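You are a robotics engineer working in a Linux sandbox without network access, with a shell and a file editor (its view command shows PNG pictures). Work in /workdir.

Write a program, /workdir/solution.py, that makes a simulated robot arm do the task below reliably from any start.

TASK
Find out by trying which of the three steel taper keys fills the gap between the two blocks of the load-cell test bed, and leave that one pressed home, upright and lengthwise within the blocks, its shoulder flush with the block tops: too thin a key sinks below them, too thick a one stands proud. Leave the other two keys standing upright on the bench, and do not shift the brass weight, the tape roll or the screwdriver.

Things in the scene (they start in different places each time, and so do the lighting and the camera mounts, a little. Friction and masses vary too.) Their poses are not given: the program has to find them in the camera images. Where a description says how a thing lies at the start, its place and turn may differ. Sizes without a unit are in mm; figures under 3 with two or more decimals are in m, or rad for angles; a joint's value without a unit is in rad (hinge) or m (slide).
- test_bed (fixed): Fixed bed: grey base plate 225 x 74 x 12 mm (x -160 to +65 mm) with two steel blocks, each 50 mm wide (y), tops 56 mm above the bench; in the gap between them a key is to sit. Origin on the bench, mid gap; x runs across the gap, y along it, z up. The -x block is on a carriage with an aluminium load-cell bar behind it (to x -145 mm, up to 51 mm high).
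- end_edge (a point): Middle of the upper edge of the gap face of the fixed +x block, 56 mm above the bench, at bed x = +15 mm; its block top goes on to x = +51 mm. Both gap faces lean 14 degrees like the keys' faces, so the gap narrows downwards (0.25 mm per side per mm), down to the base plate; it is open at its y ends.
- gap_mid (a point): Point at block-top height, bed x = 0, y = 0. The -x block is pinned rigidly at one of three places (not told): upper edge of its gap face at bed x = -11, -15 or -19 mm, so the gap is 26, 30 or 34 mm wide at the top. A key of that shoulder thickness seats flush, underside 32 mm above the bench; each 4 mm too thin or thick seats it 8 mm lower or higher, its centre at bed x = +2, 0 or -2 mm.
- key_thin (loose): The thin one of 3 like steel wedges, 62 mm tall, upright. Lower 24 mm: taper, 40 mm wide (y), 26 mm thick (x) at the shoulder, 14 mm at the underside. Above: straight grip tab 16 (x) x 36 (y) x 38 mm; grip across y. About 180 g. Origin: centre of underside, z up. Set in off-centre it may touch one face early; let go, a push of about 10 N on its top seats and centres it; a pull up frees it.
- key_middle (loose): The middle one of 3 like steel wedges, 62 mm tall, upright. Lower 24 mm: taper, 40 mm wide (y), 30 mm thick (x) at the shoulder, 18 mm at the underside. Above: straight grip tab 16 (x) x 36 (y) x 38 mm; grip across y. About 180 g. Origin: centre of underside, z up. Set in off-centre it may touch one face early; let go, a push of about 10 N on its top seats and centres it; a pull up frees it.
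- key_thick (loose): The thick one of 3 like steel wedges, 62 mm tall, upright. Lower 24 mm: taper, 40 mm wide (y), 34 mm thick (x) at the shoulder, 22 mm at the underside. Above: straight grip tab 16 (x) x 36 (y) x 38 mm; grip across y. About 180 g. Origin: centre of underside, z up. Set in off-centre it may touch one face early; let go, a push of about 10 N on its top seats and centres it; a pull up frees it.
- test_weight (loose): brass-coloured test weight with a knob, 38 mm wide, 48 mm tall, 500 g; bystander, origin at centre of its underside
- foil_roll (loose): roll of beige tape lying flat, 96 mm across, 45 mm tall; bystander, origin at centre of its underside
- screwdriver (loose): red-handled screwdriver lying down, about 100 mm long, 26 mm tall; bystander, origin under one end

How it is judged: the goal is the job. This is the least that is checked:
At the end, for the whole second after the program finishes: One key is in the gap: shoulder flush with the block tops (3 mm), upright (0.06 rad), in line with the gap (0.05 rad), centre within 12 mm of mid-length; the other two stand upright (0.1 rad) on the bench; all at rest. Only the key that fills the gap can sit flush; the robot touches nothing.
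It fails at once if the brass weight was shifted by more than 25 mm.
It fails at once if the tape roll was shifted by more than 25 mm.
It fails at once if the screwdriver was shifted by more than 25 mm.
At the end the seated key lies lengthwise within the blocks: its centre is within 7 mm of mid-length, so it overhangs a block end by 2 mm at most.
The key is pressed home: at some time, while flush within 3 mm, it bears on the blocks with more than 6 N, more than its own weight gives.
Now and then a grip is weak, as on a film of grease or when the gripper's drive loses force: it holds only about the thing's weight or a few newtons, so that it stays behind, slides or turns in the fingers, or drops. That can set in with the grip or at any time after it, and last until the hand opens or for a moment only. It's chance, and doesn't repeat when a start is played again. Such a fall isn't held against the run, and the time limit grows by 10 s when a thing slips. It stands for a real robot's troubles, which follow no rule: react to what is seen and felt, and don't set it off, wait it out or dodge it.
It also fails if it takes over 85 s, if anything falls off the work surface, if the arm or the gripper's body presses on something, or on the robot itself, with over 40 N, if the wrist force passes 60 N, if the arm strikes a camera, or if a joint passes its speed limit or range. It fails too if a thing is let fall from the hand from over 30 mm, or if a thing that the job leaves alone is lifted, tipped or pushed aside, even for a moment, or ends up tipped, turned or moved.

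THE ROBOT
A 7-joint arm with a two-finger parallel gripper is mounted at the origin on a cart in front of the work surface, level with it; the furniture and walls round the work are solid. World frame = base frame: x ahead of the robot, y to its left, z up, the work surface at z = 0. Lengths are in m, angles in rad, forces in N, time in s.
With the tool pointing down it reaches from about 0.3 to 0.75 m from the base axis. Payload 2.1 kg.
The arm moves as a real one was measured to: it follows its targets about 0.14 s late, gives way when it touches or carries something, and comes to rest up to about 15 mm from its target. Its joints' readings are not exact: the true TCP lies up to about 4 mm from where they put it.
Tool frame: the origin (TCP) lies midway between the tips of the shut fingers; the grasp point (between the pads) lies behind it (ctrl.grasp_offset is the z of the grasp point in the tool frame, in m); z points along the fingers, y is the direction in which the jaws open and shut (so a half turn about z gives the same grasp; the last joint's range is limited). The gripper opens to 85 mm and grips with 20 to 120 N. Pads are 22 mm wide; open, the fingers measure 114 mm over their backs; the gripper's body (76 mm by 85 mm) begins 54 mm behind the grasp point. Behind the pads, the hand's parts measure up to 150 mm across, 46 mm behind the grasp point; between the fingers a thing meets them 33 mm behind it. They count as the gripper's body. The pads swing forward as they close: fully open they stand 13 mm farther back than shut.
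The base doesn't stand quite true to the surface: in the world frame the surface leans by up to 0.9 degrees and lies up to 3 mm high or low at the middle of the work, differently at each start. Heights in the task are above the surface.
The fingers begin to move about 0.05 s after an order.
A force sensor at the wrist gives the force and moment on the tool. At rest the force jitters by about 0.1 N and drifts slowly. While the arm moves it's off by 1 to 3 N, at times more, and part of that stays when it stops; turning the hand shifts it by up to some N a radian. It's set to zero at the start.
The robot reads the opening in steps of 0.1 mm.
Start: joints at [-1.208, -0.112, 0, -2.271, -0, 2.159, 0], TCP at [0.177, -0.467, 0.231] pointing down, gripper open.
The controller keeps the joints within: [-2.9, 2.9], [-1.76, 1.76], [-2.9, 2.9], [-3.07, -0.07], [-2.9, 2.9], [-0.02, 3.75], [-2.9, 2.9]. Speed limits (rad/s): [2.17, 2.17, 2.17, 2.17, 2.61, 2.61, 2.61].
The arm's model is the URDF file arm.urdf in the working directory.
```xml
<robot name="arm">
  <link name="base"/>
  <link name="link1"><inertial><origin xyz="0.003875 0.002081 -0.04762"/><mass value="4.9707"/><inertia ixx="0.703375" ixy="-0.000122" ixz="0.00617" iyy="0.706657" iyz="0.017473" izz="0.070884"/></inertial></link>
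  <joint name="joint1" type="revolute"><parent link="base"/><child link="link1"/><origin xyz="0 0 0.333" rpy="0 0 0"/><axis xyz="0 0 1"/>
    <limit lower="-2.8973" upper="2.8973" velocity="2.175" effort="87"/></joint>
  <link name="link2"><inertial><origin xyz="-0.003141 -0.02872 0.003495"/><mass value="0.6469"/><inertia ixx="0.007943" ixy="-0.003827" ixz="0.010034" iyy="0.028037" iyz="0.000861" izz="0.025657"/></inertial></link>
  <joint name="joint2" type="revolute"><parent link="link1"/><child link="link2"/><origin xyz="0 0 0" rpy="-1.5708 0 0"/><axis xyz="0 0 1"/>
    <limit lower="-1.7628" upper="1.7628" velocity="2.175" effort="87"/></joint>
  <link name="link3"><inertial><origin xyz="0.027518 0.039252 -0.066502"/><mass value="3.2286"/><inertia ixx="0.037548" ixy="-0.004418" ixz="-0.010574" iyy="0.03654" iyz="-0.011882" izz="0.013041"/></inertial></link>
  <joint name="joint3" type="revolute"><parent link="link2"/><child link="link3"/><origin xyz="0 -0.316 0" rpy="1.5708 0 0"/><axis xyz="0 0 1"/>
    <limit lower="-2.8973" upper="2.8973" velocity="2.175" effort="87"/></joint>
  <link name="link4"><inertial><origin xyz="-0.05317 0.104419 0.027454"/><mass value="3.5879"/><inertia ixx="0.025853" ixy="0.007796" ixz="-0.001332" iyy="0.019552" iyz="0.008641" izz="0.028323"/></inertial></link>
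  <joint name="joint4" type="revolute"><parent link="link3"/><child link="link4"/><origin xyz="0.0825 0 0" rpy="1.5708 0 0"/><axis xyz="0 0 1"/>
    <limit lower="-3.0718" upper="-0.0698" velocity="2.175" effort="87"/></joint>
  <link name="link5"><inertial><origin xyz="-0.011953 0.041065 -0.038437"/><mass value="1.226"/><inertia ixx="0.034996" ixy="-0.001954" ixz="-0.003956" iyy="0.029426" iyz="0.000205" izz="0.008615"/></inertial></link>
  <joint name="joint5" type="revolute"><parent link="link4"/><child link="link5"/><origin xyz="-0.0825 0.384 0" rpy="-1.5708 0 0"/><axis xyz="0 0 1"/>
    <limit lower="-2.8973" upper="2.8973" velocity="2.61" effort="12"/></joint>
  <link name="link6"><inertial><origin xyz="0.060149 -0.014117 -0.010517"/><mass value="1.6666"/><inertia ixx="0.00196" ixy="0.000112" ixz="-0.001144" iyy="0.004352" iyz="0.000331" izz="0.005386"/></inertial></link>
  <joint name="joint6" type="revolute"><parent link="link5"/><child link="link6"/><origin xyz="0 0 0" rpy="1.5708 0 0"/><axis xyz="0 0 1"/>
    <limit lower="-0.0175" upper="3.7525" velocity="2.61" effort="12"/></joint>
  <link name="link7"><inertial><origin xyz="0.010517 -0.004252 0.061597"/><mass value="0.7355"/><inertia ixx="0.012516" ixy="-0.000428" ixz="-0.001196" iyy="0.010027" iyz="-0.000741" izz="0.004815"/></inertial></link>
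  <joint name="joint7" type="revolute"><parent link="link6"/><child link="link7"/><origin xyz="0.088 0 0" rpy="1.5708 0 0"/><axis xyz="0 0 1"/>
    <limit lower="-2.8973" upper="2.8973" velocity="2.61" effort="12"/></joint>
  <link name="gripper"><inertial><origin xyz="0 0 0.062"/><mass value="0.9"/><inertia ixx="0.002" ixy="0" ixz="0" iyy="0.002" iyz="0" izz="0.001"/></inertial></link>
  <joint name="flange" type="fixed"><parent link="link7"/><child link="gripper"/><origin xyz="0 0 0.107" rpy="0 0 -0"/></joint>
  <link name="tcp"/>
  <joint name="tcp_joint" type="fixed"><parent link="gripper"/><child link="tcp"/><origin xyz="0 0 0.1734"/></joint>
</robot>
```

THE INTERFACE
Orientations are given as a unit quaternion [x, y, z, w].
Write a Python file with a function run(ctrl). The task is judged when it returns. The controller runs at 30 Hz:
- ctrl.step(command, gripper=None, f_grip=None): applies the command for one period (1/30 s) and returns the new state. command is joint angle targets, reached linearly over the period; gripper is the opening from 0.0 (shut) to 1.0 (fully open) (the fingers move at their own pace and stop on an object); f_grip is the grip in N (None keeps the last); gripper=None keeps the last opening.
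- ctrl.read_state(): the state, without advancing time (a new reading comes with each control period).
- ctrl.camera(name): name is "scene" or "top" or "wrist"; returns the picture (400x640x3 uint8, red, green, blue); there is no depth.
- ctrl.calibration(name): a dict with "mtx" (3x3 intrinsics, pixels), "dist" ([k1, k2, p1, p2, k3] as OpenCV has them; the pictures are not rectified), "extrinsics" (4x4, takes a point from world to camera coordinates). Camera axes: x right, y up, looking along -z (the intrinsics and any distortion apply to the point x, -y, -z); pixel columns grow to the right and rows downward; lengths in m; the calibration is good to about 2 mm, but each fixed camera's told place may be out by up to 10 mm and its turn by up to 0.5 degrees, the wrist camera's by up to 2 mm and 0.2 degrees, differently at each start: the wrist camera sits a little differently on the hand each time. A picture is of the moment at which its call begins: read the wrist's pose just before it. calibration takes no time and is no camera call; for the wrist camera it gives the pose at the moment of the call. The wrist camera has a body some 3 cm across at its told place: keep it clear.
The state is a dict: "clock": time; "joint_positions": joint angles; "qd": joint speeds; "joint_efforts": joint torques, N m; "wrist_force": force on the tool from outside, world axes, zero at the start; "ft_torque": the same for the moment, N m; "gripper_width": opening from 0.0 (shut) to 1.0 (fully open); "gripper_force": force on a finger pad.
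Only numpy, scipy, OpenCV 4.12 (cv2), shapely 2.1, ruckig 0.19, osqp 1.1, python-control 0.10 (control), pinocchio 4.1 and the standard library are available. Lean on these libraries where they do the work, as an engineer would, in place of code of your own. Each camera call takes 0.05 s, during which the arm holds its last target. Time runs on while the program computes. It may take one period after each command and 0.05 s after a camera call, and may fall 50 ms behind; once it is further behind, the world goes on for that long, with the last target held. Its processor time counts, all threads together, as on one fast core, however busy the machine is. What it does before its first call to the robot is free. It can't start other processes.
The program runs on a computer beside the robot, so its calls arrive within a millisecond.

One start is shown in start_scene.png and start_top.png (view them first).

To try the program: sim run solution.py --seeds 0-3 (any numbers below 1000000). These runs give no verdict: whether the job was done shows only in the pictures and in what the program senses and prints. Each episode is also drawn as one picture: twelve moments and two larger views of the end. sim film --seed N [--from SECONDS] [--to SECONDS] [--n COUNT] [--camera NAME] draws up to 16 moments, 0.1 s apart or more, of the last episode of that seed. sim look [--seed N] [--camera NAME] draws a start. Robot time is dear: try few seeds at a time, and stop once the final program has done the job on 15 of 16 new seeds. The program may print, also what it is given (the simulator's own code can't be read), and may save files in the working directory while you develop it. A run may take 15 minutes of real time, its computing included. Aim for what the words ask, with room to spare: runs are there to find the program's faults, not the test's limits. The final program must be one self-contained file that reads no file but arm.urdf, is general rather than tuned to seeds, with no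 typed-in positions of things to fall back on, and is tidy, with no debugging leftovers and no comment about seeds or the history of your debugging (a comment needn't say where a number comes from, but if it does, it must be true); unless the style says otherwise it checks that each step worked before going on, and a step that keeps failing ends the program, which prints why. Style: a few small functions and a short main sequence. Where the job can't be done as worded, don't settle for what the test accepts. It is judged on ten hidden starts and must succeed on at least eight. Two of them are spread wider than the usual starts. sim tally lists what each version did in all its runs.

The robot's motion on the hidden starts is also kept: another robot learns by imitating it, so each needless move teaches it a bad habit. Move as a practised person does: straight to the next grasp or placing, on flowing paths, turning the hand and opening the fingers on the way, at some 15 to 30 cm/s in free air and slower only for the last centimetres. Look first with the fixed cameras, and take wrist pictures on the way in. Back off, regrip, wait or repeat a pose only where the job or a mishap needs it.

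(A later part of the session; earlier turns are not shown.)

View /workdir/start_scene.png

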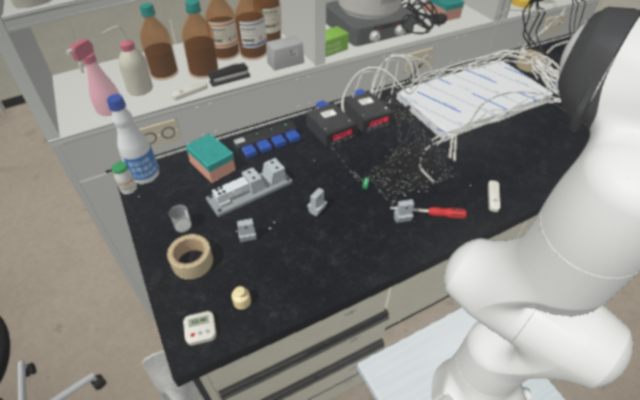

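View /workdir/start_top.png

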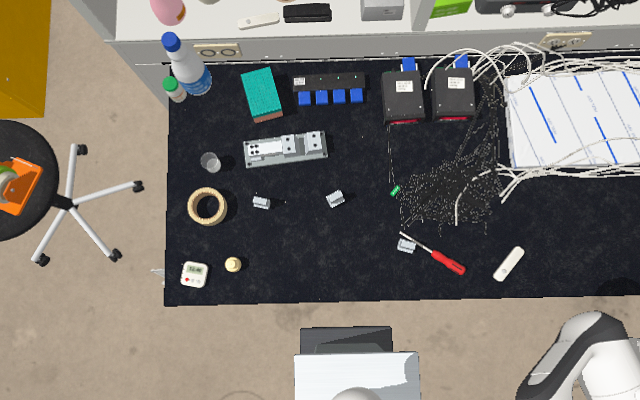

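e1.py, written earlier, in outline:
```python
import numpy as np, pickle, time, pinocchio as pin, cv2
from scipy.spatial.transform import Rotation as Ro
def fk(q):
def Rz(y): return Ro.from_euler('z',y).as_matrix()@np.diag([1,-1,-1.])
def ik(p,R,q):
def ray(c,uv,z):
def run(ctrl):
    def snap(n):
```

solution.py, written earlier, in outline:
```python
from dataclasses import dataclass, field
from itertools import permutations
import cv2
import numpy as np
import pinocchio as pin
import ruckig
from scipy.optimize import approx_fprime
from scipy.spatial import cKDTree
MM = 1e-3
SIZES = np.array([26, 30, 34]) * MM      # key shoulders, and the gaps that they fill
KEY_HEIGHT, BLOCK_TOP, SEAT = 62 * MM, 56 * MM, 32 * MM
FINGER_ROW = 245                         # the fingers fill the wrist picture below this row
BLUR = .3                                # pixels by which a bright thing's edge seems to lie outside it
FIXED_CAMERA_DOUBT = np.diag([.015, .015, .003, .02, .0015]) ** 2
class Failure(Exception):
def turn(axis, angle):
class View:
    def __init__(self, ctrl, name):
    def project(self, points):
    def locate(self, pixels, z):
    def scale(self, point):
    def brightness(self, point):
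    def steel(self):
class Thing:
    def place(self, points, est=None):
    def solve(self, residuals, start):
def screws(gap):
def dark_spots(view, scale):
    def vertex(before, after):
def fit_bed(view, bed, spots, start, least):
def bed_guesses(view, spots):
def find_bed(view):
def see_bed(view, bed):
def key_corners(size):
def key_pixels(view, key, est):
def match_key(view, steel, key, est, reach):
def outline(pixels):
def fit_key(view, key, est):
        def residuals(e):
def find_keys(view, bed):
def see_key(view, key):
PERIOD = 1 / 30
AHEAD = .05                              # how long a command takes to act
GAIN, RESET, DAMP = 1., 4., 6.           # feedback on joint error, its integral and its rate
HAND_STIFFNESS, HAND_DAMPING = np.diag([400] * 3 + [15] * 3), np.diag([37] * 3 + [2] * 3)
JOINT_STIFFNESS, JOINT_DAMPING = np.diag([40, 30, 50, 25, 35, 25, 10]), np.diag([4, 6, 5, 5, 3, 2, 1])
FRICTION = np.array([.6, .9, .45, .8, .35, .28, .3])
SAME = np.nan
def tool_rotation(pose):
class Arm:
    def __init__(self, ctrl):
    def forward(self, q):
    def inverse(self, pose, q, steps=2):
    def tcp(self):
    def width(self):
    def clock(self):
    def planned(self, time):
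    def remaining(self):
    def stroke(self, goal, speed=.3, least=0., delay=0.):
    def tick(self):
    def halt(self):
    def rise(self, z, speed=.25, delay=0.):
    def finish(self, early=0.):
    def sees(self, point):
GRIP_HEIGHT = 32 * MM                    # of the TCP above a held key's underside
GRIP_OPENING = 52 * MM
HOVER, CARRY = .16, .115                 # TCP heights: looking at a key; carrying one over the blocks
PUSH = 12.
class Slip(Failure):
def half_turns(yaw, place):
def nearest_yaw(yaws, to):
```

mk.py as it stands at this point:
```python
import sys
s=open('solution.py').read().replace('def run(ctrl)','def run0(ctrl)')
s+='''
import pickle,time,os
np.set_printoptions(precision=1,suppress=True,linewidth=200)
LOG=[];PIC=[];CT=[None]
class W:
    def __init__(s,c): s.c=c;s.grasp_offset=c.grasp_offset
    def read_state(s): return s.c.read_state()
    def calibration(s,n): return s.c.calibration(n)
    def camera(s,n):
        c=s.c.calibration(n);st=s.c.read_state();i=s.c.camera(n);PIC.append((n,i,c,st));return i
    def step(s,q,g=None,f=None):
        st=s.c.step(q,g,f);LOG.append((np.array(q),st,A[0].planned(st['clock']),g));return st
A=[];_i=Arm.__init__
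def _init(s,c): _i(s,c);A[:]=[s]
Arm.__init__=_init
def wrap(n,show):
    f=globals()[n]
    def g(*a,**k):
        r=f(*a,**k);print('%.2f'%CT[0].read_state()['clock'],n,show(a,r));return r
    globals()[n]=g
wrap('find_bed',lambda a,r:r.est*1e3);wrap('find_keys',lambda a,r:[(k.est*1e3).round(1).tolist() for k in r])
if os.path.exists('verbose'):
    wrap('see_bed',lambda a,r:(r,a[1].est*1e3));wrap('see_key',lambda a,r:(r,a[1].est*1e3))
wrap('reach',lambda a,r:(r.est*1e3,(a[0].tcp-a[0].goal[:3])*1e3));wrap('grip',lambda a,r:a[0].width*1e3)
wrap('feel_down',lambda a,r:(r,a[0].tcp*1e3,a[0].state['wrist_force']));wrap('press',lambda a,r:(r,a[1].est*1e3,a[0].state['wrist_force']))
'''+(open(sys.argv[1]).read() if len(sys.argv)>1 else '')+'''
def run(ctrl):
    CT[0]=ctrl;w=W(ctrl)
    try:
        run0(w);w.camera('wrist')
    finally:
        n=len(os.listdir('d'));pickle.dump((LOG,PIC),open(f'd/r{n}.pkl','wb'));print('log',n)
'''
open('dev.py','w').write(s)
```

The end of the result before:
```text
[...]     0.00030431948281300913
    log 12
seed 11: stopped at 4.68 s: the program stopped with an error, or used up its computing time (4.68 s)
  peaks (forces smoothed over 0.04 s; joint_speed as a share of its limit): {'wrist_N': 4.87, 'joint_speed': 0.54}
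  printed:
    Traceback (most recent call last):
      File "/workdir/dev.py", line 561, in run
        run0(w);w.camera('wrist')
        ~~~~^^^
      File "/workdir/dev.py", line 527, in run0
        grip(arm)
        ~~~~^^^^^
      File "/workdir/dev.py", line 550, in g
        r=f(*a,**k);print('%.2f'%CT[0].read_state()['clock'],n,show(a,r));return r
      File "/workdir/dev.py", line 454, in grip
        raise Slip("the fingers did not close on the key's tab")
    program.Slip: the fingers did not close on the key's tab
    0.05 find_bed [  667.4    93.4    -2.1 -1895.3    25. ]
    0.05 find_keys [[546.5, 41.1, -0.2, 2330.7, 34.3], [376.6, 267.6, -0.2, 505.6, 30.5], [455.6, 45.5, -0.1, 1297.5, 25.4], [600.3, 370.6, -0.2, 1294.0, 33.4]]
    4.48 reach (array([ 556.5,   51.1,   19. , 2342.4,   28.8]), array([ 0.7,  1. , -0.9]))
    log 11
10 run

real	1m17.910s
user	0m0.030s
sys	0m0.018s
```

```bash
cd /workdir; cat > rp.py <<'E'
import pickle,sys,cv2,numpy as np,importlib
import solution as S
from solution import *
np.set_printoptions(precision=1,suppress=True,linewidth=200)
class C:
    def __init__(s,p): s.p=p
    def calibration(s,n): return s.p[2]
    def camera(s,n): return s.p[1]
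def replay(n):
    L,P=pickle.load(open(f'd/r{n}.pkl','rb'));v=View(C(P[0]),'top');b=find_bed(v);K=find_keys(v,b)[:3];O=[]
    for p in P[1:]:
        v=View(C(p),p[0]);o=p[1][...,::-1].copy();s='%d %.2f b%d'%(n,p[3]['clock'],v.bench)
        if p[3]['gripper_width']>.5:
          for i,k in enumerate(K):
            u=v.project(k.est[:3]+[0,0,.03])[0]
            if 50<u[0]<590 and 25<u[1]<230:
                r=see_key(v,k);px=key_pixels(v,k,k.est);s+=f' k{i} {int(r)} {k.est*1e3}'
                [cv2.polylines(o,[cv2.convexHull(np.int32(q*16))],True,(0,255,0) if r else (0,0,255),shift=4) for q in(px[:8],px[8:])]
        r=see_bed(v,b);s+=f' bed {int(r)} {b.est*1e3}';print(s)
        for u in dark_spots(v,v.scale(b.est[:3]+[0,0,.056])): cv2.circle(o,np.int32(u.round()),3,(0,0,255))
        for u in v.project(b.place(screws(b.est[4]))): cv2.circle(o,np.int32(u.round()),7,(255,0,0))
        O.append(cv2.putText(o[:290],s[:8],(5,20),0,.7,(0,255,0),2))
    return O
def mont(I):
    I=I+[I[0]*0]*(-len(I)%3);cv2.imwrite('m.png',np.vstack([np.hstack(I[i:i+3]) for i in range(0,len(I),3)]))
if __name__=='__main__': mont(sum([replay(int(n)) for n in sys.argv[1:]],[]))
E
python -c "
from rp import *
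mont(replay(11)+replay(10)[:6]+replay(6)[-2:]+replay(9)[-2:]+replay(7)[-2:])"
```

View /workdir/m.png

```text
11 1.85 b36 k2 1 [ 468.8   48.9   -1.4 1314.4   31.2] bed 0 [  667.4    93.4    -2.1 -1895.3    25. ]
11 2.33 b53 k0 1 [ 548.8   53.4   23.1 2343.9   27. ] k2 1 [ 466.9   48.1   -0.6 1320.    31.5] bed 0 [  667.4    93.4    -2.1 -1895.3    25. ]
11 3.25 b50 k2 0 [ 466.9   48.1   -0.6 1320.    31.5] bed 1 [  681.7    95.8    -1.6 -1893.3    25.3]
11 3.70 b38 k0 1 [ 556.5   51.1   19.  2342.4   28.8] k2 1 [ 468.    48.    -3.5 1321.    30. ] bed 1 [  680.9    97.8    -3.6 -1888.9    25.9]
10 1.52 b63 k1 1 [ 482.6  -79.    -1.7 1297.4   32.9] bed 0 [  678.2    36.9    -0.6 -1375.2    29.9]
10 2.00 b57 k1 1 [ 480.4  -81.1    0.2 1302.3   32.4] k2 1 [439.3  -8.9   4.1 397.4  25.5] bed 1 [  669.     38.7    -2.8 -1368.8    30. ]
10 2.55 b55 k2 1 [438.1  -8.6  -0.4 397.8  25.9] bed 0 [  669.     38.7    -2.8 -1368.8    30. ]
10 3.03 b54 k0 1 [501.1 212.5   4.2 679.3  33.2] k2 1 [437.2  -9.1  -1.2 397.4  26.4] bed 0 [  669.     38.7    -2.8 -1368.8    30. ]
10 3.95 b55 k1 1 [ 476.3  -82.3   -0.8 1296.4   32.7] k2 1 [434.   -9.6   2.6 395.5  26.1] bed 1 [  667.2    37.8    -6.4 -1368.3    30.1]
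10 4.43 b58 k1 1 [ 475.8  -79.6   -0.4 1290.7   31.9] bed 0 [  667.2    37.8    -6.4 -1368.3    30.1]
10 6.48 b65 bed 1 [  666.     39.1    -3.7 -1372.3    30. ]
10 9.43 b61 bed 0 [  666.     39.1    -3.7 -1372.3    30. ]
10 10.28 b71 bed 1 [  664.     38.4    -4.  -1363.5    29.6]
6 1.47 b56 bed 1 [  484.8   -18.3     1.7 -1477.     25.3]
6 1.95 b53 k1 1 [ 572.3   38.6   -6.4 1569.2   26.7] bed 1 [  486.9   -17.      0.6 -1509.7    25.3]
6 2.43 b97 k1 1 [ 570.4   36.5   -1.2 1563.8   26.5] bed 1 [  486.6   -17.9    -1.9 -1506.7    25.7]
6 4.22 b96 bed 1 [  486.9   -17.9    -1.8 -1505.9    25.7]
6 7.33 b49 bed 1 [  487.4   -18.4    -2.3 -1502.1    25.7]
6 8.18 b52 bed 1 [  486.5   -16.7    -0.5 -1507.1    25.5]
9 1.78 b48 k0 1 [ 569.7   -7.1   -2.1 1300.3   30.6] bed 0 [  703.3     2.4    -0.2 -1368.8    34.2]
9 2.27 b52 k0 1 [ 568.1   -8.5   -1.8 1296.6   31. ] k1 1 [436.7 130.1   1.8 898.5  35.7] k2 1 [ 523.2  101.5   -6.5 1343.7   28. ] bed 0 [  703.3     2.4    -0.2 -1368.8    34.2]
9 4.55 b33 bed 1 [  703.4     8.8    -1.3 -1364.4    34.1]
9 4.97 b35 bed 1 [  703.4    10.      0.8 -1368.7    33.9]
9 7.88 b33 bed 1 [  702.5    10.7     1.5 -1371.5    33.9]
9 8.73 b36 bed 1 [  702.9    11.6     2.  -1365.7    33.3]
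7 1.80 b46 k2 1 [ 493.4  -19.    12.3 2454.2   25.3] bed 0 [  679.6    95.     -1.2 -1650.3    34.1]
7 2.28 b56 k0 1 [420.1  77.9   5.4 710.6  34.5] k2 1 [ 495.7  -21.8    2.2 2455.2   26.9] bed 0 [  679.6    95.     -1.2 -1650.3    34.1]
7 4.47 b44 bed 1 [  678.5    97.6    -0.1 -1649.     34.1]
7 4.88 b32 bed 1 [  678.5    98.5     1.8 -1653.8    34.1]
7 7.60 b33 bed 1 [  678.4    98.9     0.5 -1655.6    33.9]
7 8.45 b35 bed 1 [  678.4   100.3     3.4 -1653.5    33.2]
```

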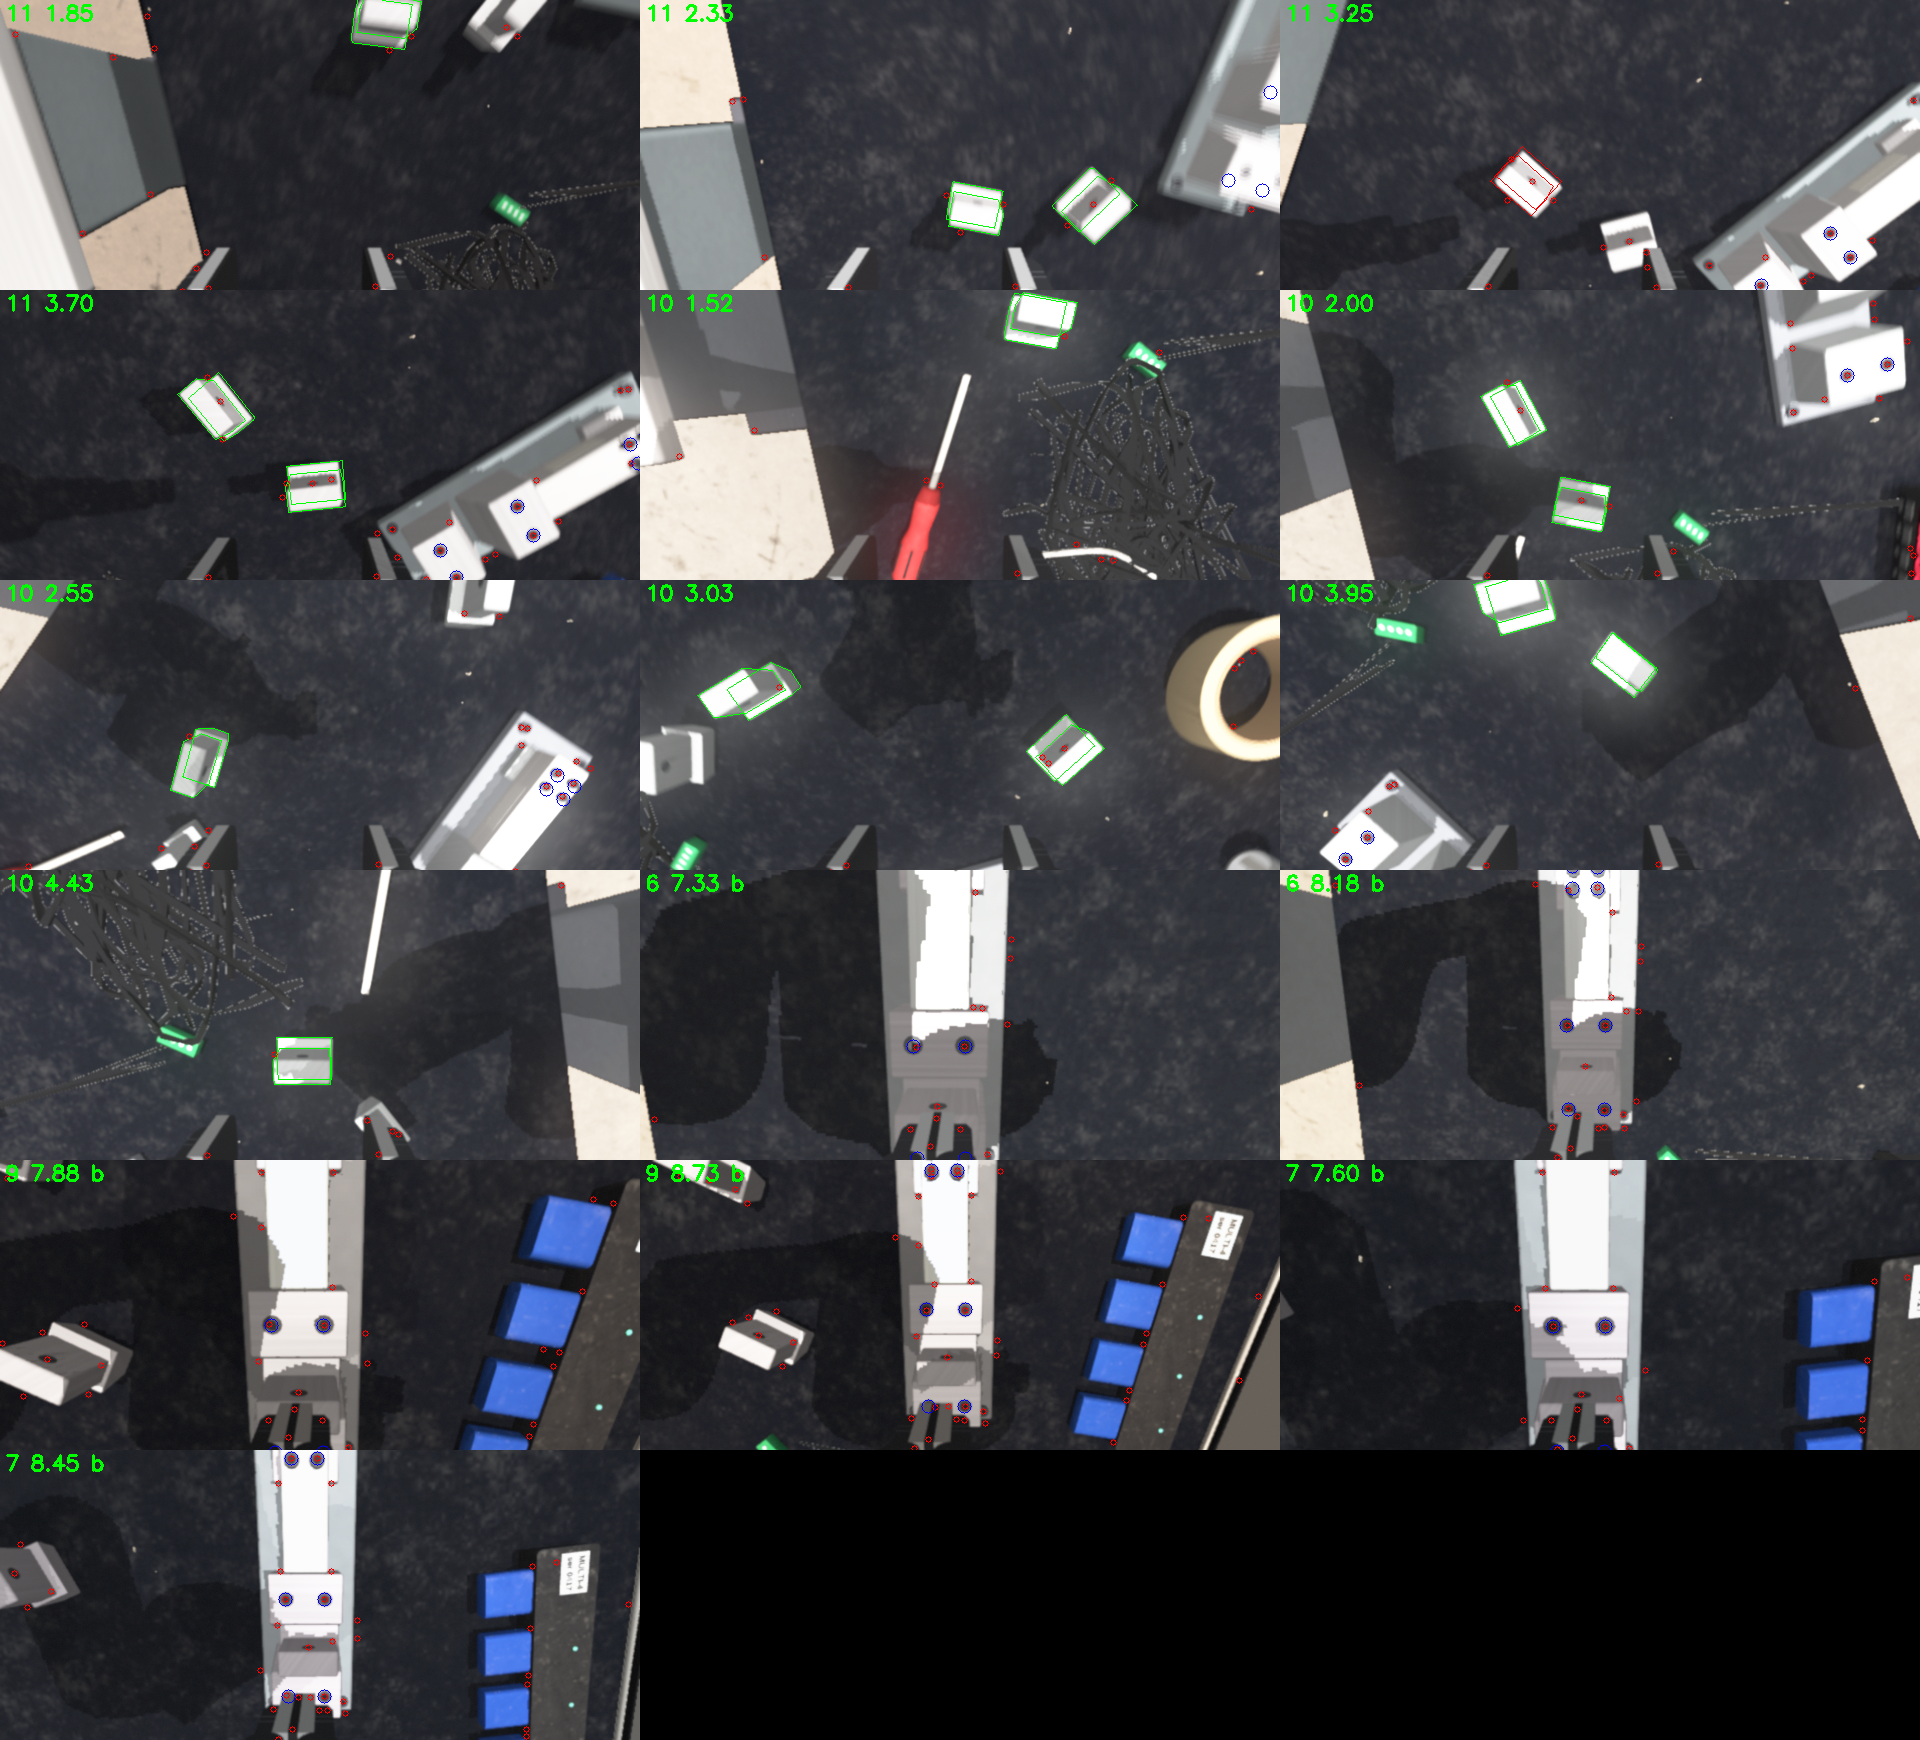

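```bash
cd /workdir; cat > x1.py <<'E'
from rp import *
from e1 import fk
def centre(view,img,head,spot):
    ang=np.arange(32)*np.pi/16;ring=np.c_[np.cos(ang),np.sin(ang),0*ang]
    ax=view.project(head+ring*MM)-view.project(head)
    rad=np.arange(.8,6.1,.2)
    for _ in range(3):
        prof=cv2.remap(img,np.float32(spot+ax[:,None]*rad[:,None]),None,cv2.INTER_CUBIC)
        g=np.diff(prof);g=np.maximum(g,0)**2;r=rad[1:]-.1;off=[]
        for lo,hi in((.8,3.3),(3.3,6)):
            k=(r>lo)&(r<hi);e=g[:,k]@r[k]/(g[:,k].sum(1)+1e-9);off.append(e-np.median(e))
        A=np.vstack([ring[:,:2]]*2);o=np.concatenate(off);x=np.zeros(2)
        for _ in range(5):
            w=1/(1+((o-A@x)/.15)**2);x=np.linalg.solve(A.T*w@A,A.T*w@o)
        spot=spot+view.project(head+np.r_[x,0]*MM)[0]-view.project(head)[0]
    return spot
T=[]
import io,contextlib
for n in[2,3,4,5,6,7,8,9,10,12]:
    L,P=pickle.load(open(f'd/r{n}.pkl','rb'));v=View(C(P[0]),'top');b=find_bed(v)
    for p in P[1:-2]: see_bed(View(C(p),'wrist'),b)
    touch=fk(P[-2][3]['joint_positions'])[2,3]-.094;gap=SIZES[abs(SIZES-b.est[4]).argmin()];s=f'{n} {b.est[4]*1e3:.1f} prior {(touch-b.est[2])*1e3:.1f}'
    for p in P[-2:]:
        v=View(C(p),'wrist');b2=Thing(b.est.copy(),b.cov.copy());see_bed(v,b2);sp=dark_spots(v,v.scale(b.est[:3]+[0,0,.056]));H=b2.place(screws(gap))
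        miss,ix=cKDTree(sp).query(v.project(H));ok=(miss<5)&(sp[ix,1]<238)&(sp[ix,1]>8);img=np.log(v.grey+10)
        raw=sp[ix[ok]];ref=np.array([centre(v,img,h,u) for h,u in zip(H[ok],raw)])
        for u,w in list(zip(raw,ref))[:2]:
            t=cv2.resize(cv2.getRectSubPix(p[1],(31,31),tuple(w)),None,fx=6,fy=6,interpolation=cv2.INTER_CUBIC);cv2.circle(t,(93,93),28,(0,255,0));cv2.circle(t,np.int32((u-w)*6+93),2,(0,0,255));T.append(t)
        s+=f' | n{ok.sum()}'
        for U in raw,ref:
            from scipy.optimize import least_squares
            f=lambda e:np.r_[(v.project(screws(gap)[ok]@(turn('x',e[4])@turn('y',e[5])@turn('z',e[3])).T+e[:3])-U).ravel()/.2,e[4:]/.008]
            r=least_squares(f,np.r_[b2.est[:4],0,0]);s+=' %5.1f(%.1f)'%((touch-r.x[2])*1e3,np.std(r.fun))
    print(s)
cv2.imwrite('m.png',np.vstack([np.hstack(T[i:i+8]) for i in range(0,40,8)]))
E
python x1.py
```

View /workdir/m.png

```text
2 30.1 prior 0.8 | n2  -1.6(0.0)  -0.5(0.0) | n4  -1.9(1.3)  -0.2(0.2)
3 34.1 prior 0.7 | n2  -0.3(0.0)   0.7(0.0) | n4  -2.2(0.6)   0.1(0.1)
4 28.8 prior 3.1 | n2   0.2(0.0)   1.6(0.0) | n2   0.1(0.0)   1.4(0.0)
5 34.0 prior 0.8 | n2  -0.2(0.0)   1.0(0.0) | n2   0.2(0.0)   0.9(0.0)
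6 25.7 prior -1.8 | n2   9.8(0.0)  13.2(0.0) | n4  -0.4(2.1)  -0.1(1.5)
7 34.1 prior -0.7 | n2   0.3(0.0)  -1.7(0.0) | n4  -2.9(0.2)  -1.2(0.2)
8 25.2 prior -1.6 | n2   2.2(0.0)  -0.5(0.0) | n4  -2.5(0.8)  -0.5(0.2)
9 33.9 prior -1.6 | n2 -10.0(0.0)  -0.7(0.0) | n4  -3.4(1.0)  -0.6(2.0)
Traceback (most recent call last):
  File "/workdir/x1.py", line 33, in <module>
    r=least_squares(f,np.r_[b2.est[:4],0,0]);s+=' %5.1f(%.1f)'%((touch-r.x[2])*1e3,np.std(r.fun))
  File "/workdir/x1.py", line 32, in <lambda>
    f=lambda e:np.r_[(v.project(screws(gap)[ok]@(turn('x',e[4])@turn('y',e[5])@turn('z',e[3])).T+e[:3])-U).ravel()/.2,e[4:]/.008]
                      ~~~~~~~~~~~~~~~~~~~~~~~~~~~~~~~~~~~~~~~~~~~~~~~~~~~~~~~~~~~~~~~~~~~~~~~~~~~~~~~~~^~
ValueError: operands could not be broadcast together with shapes (0,2) (0,)
```

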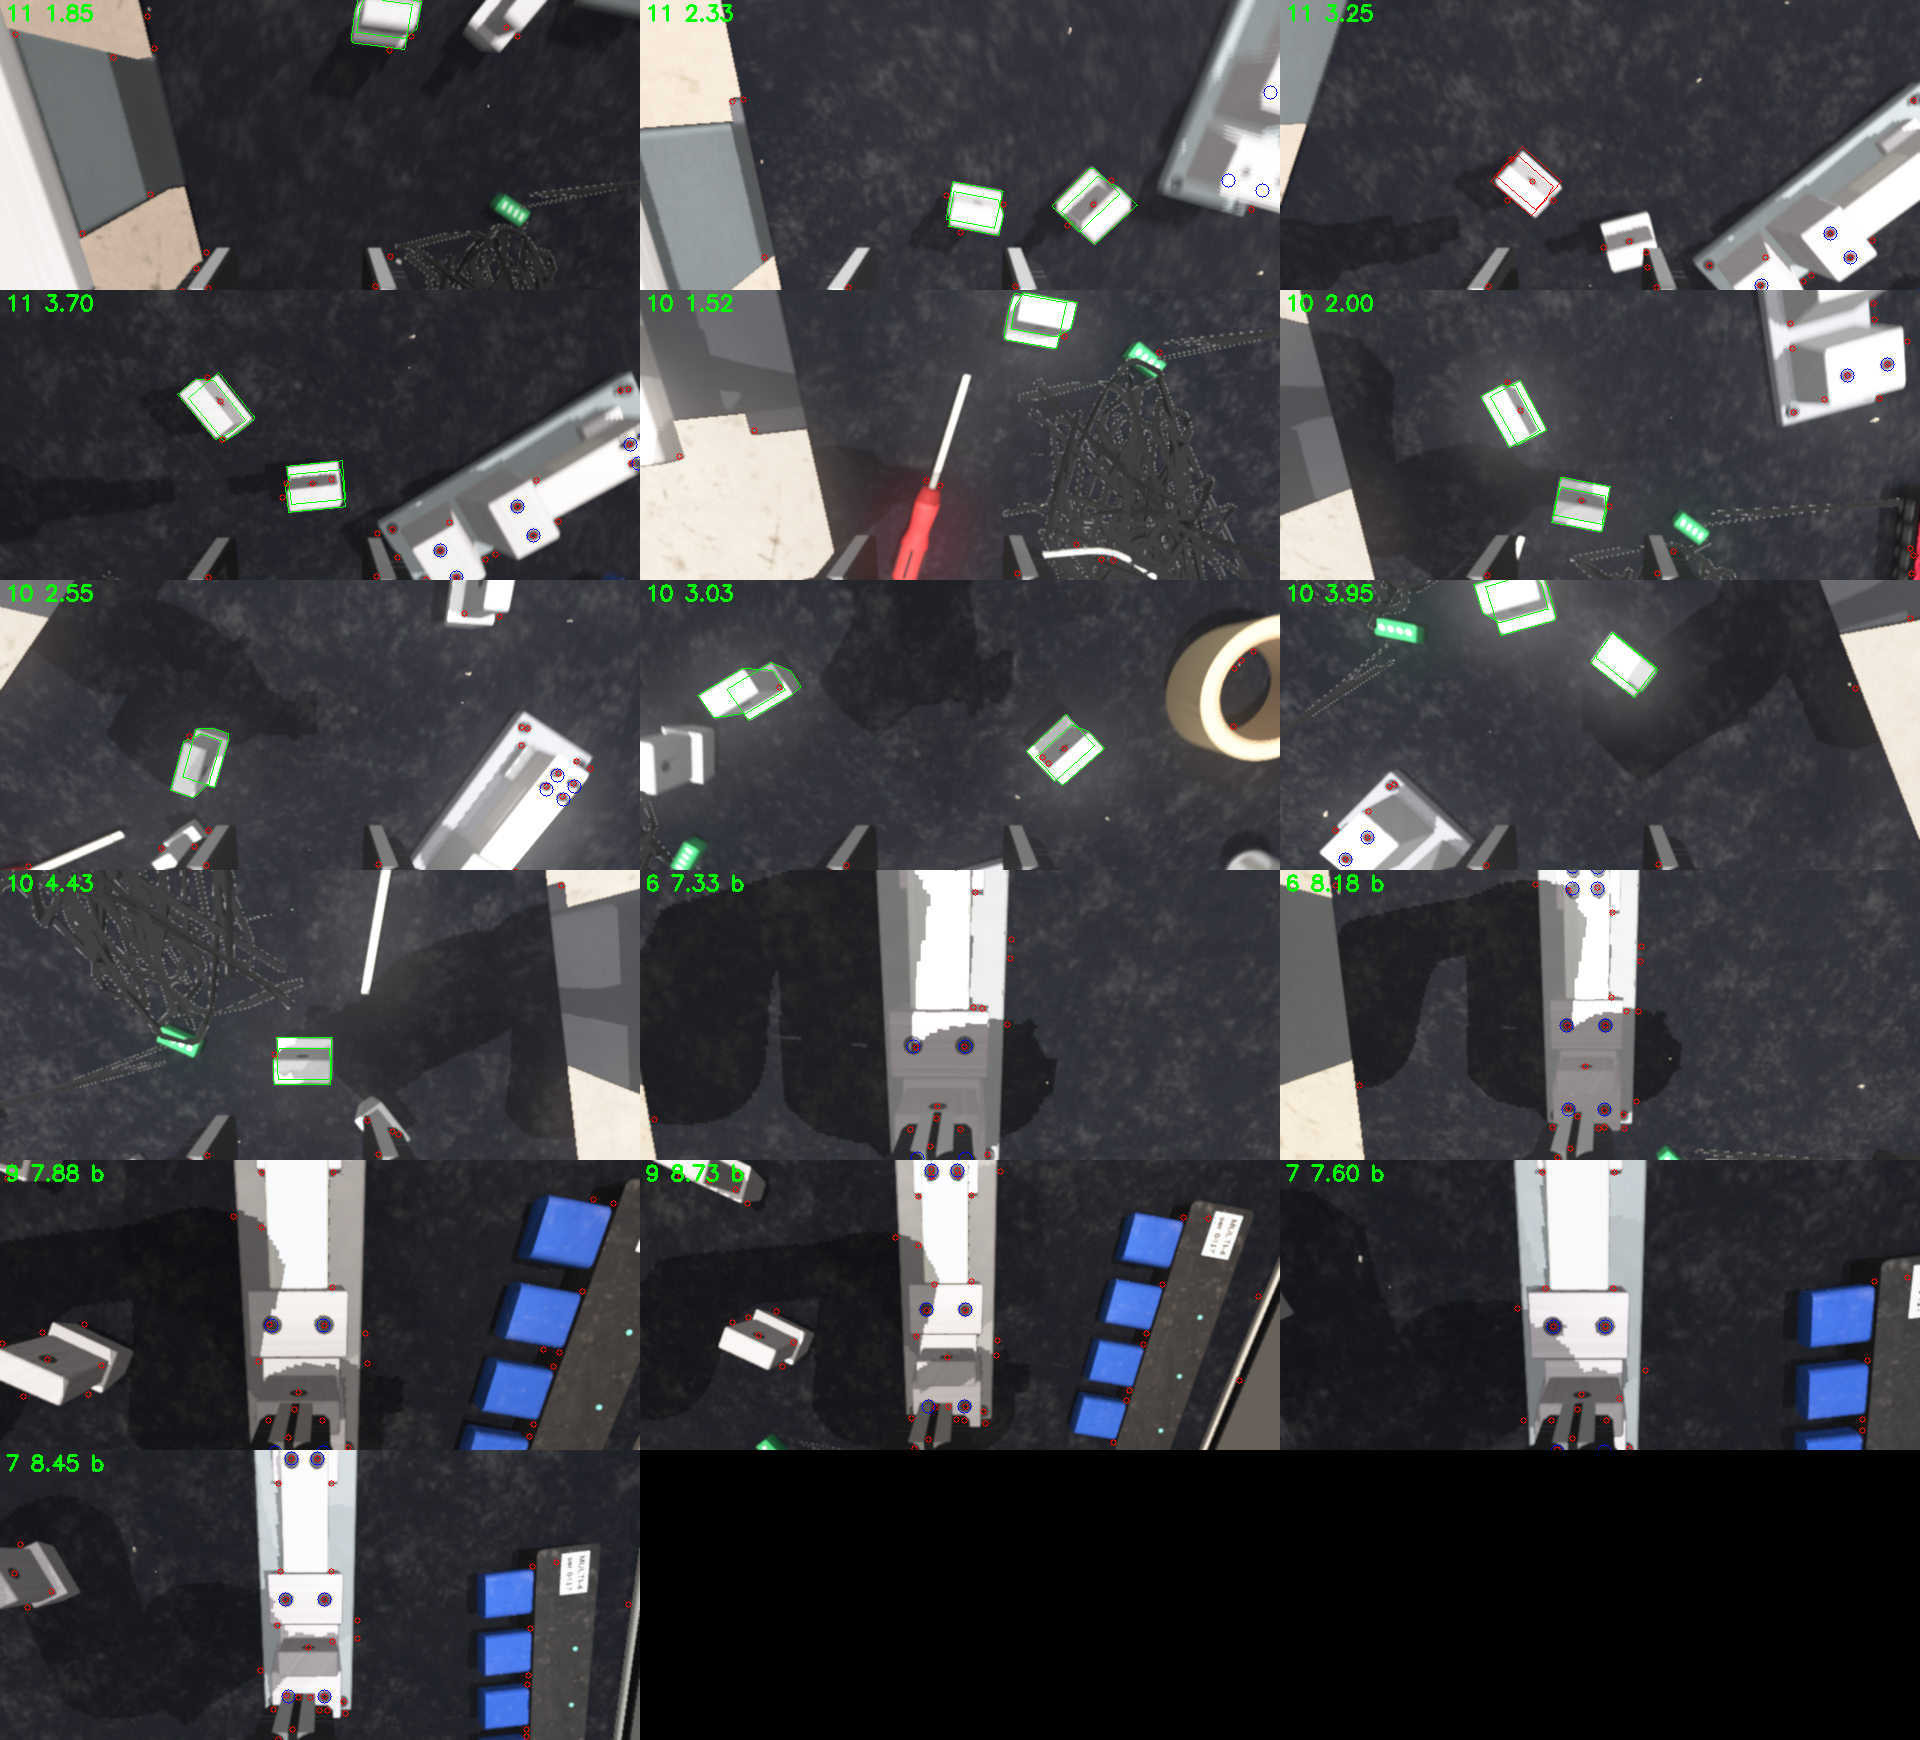

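```bash
cd /workdir; python - <<'E'
s=open('x1.py').read()
a=s.index('def centre');b=s.index('T=[]')
s=s[:a]+'''def centre(view,img,head,spot):
    patch=cv2.resize(cv2.getRectSubPix(img,(31,31),spot.tolist()),None,fx=4,fy=4,interpolation=cv2.INTER_CUBIC)
    g=np.dstack(np.gradient(patch)[::-1]);g/=np.linalg.norm(g,axis=2,keepdims=True)+.02
    ax=(view.project(head+np.eye(3)[:2]*MM)-view.project(head))*4
    d=np.dstack(np.meshgrid(*[np.arange(-50,51)]*2))*1.;r=np.linalg.norm(d@np.linalg.inv(ax),axis=2)
    k=d/(np.linalg.norm(d,axis=2,keepdims=True)+1e-9)*(np.exp(-((r-R1)/.4)**2)*2+np.exp(-((r-R2)/.4)**2))[...,None]
    sc=cv2.matchTemplate(g,np.float32(k),cv2.TM_CCORR);sc=cv2.resize(sc,None,fx=4,fy=4,interpolation=cv2.INTER_CUBIC)
    return spot+(np.array(cv2.minMaxLoc(sc)[3])-(len(sc)-1)/2)/16
R1,R2=2.2,4.5
'''+s[b:]
s=s.replace("        raw=sp","        if ok.sum()<2: print(miss);continue\n        raw=sp").replace("cv2.imwrite","T+=[T[0]*0]*9\ncv2.imwrite").replace("<238","<245")
open('x1.py','w').write(s)
E
python x1.py
```

View /workdir/m.png

```text
2 30.1 prior 0.8 | n2  -1.6(0.0)  -0.4(0.0) | n5  -0.9(1.2)   0.5(0.3)
3 34.1 prior 0.7 | n2  -0.3(0.0)   0.6(0.0) | n4  -2.2(0.6)   0.6(0.2)
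4 28.8 prior 3.1 | n2   0.2(0.0)   1.4(0.0) | n3   3.8(0.8)   2.4(0.2)
5 34.0 prior 0.8 | n2  -0.2(0.0)   0.5(0.0) | n4  -0.1(1.4)   0.2(0.4)
6 25.7 prior -1.8 | n2   9.8(0.0)   3.4(0.0) | n5  -1.4(2.3)   0.8(1.0)
7 34.1 prior -0.7 | n2   0.3(0.0)  -1.7(0.0) | n5   0.2(2.4)   1.7(2.9)
8 25.2 prior -1.6 | n2   2.2(0.0)  -0.3(0.0) | n6   1.4(4.1)   2.4(2.9)
9 33.9 prior -1.6 | n2 -10.0(0.0)  -1.5(0.0) | n4  -3.4(1.0)   0.7(0.7)
[  5.392   52.8897  23.8408  17.9192 127.993  126.1477 143.3027 141.6405]
10 30.0 prior 1.8 | n2  -3.3(0.0)  -1.6(0.0)
12 33.8 prior 0.9 | n2   0.2(0.0)   0.5(0.0) | n4   0.1(0.5)   1.5(0.4)
```

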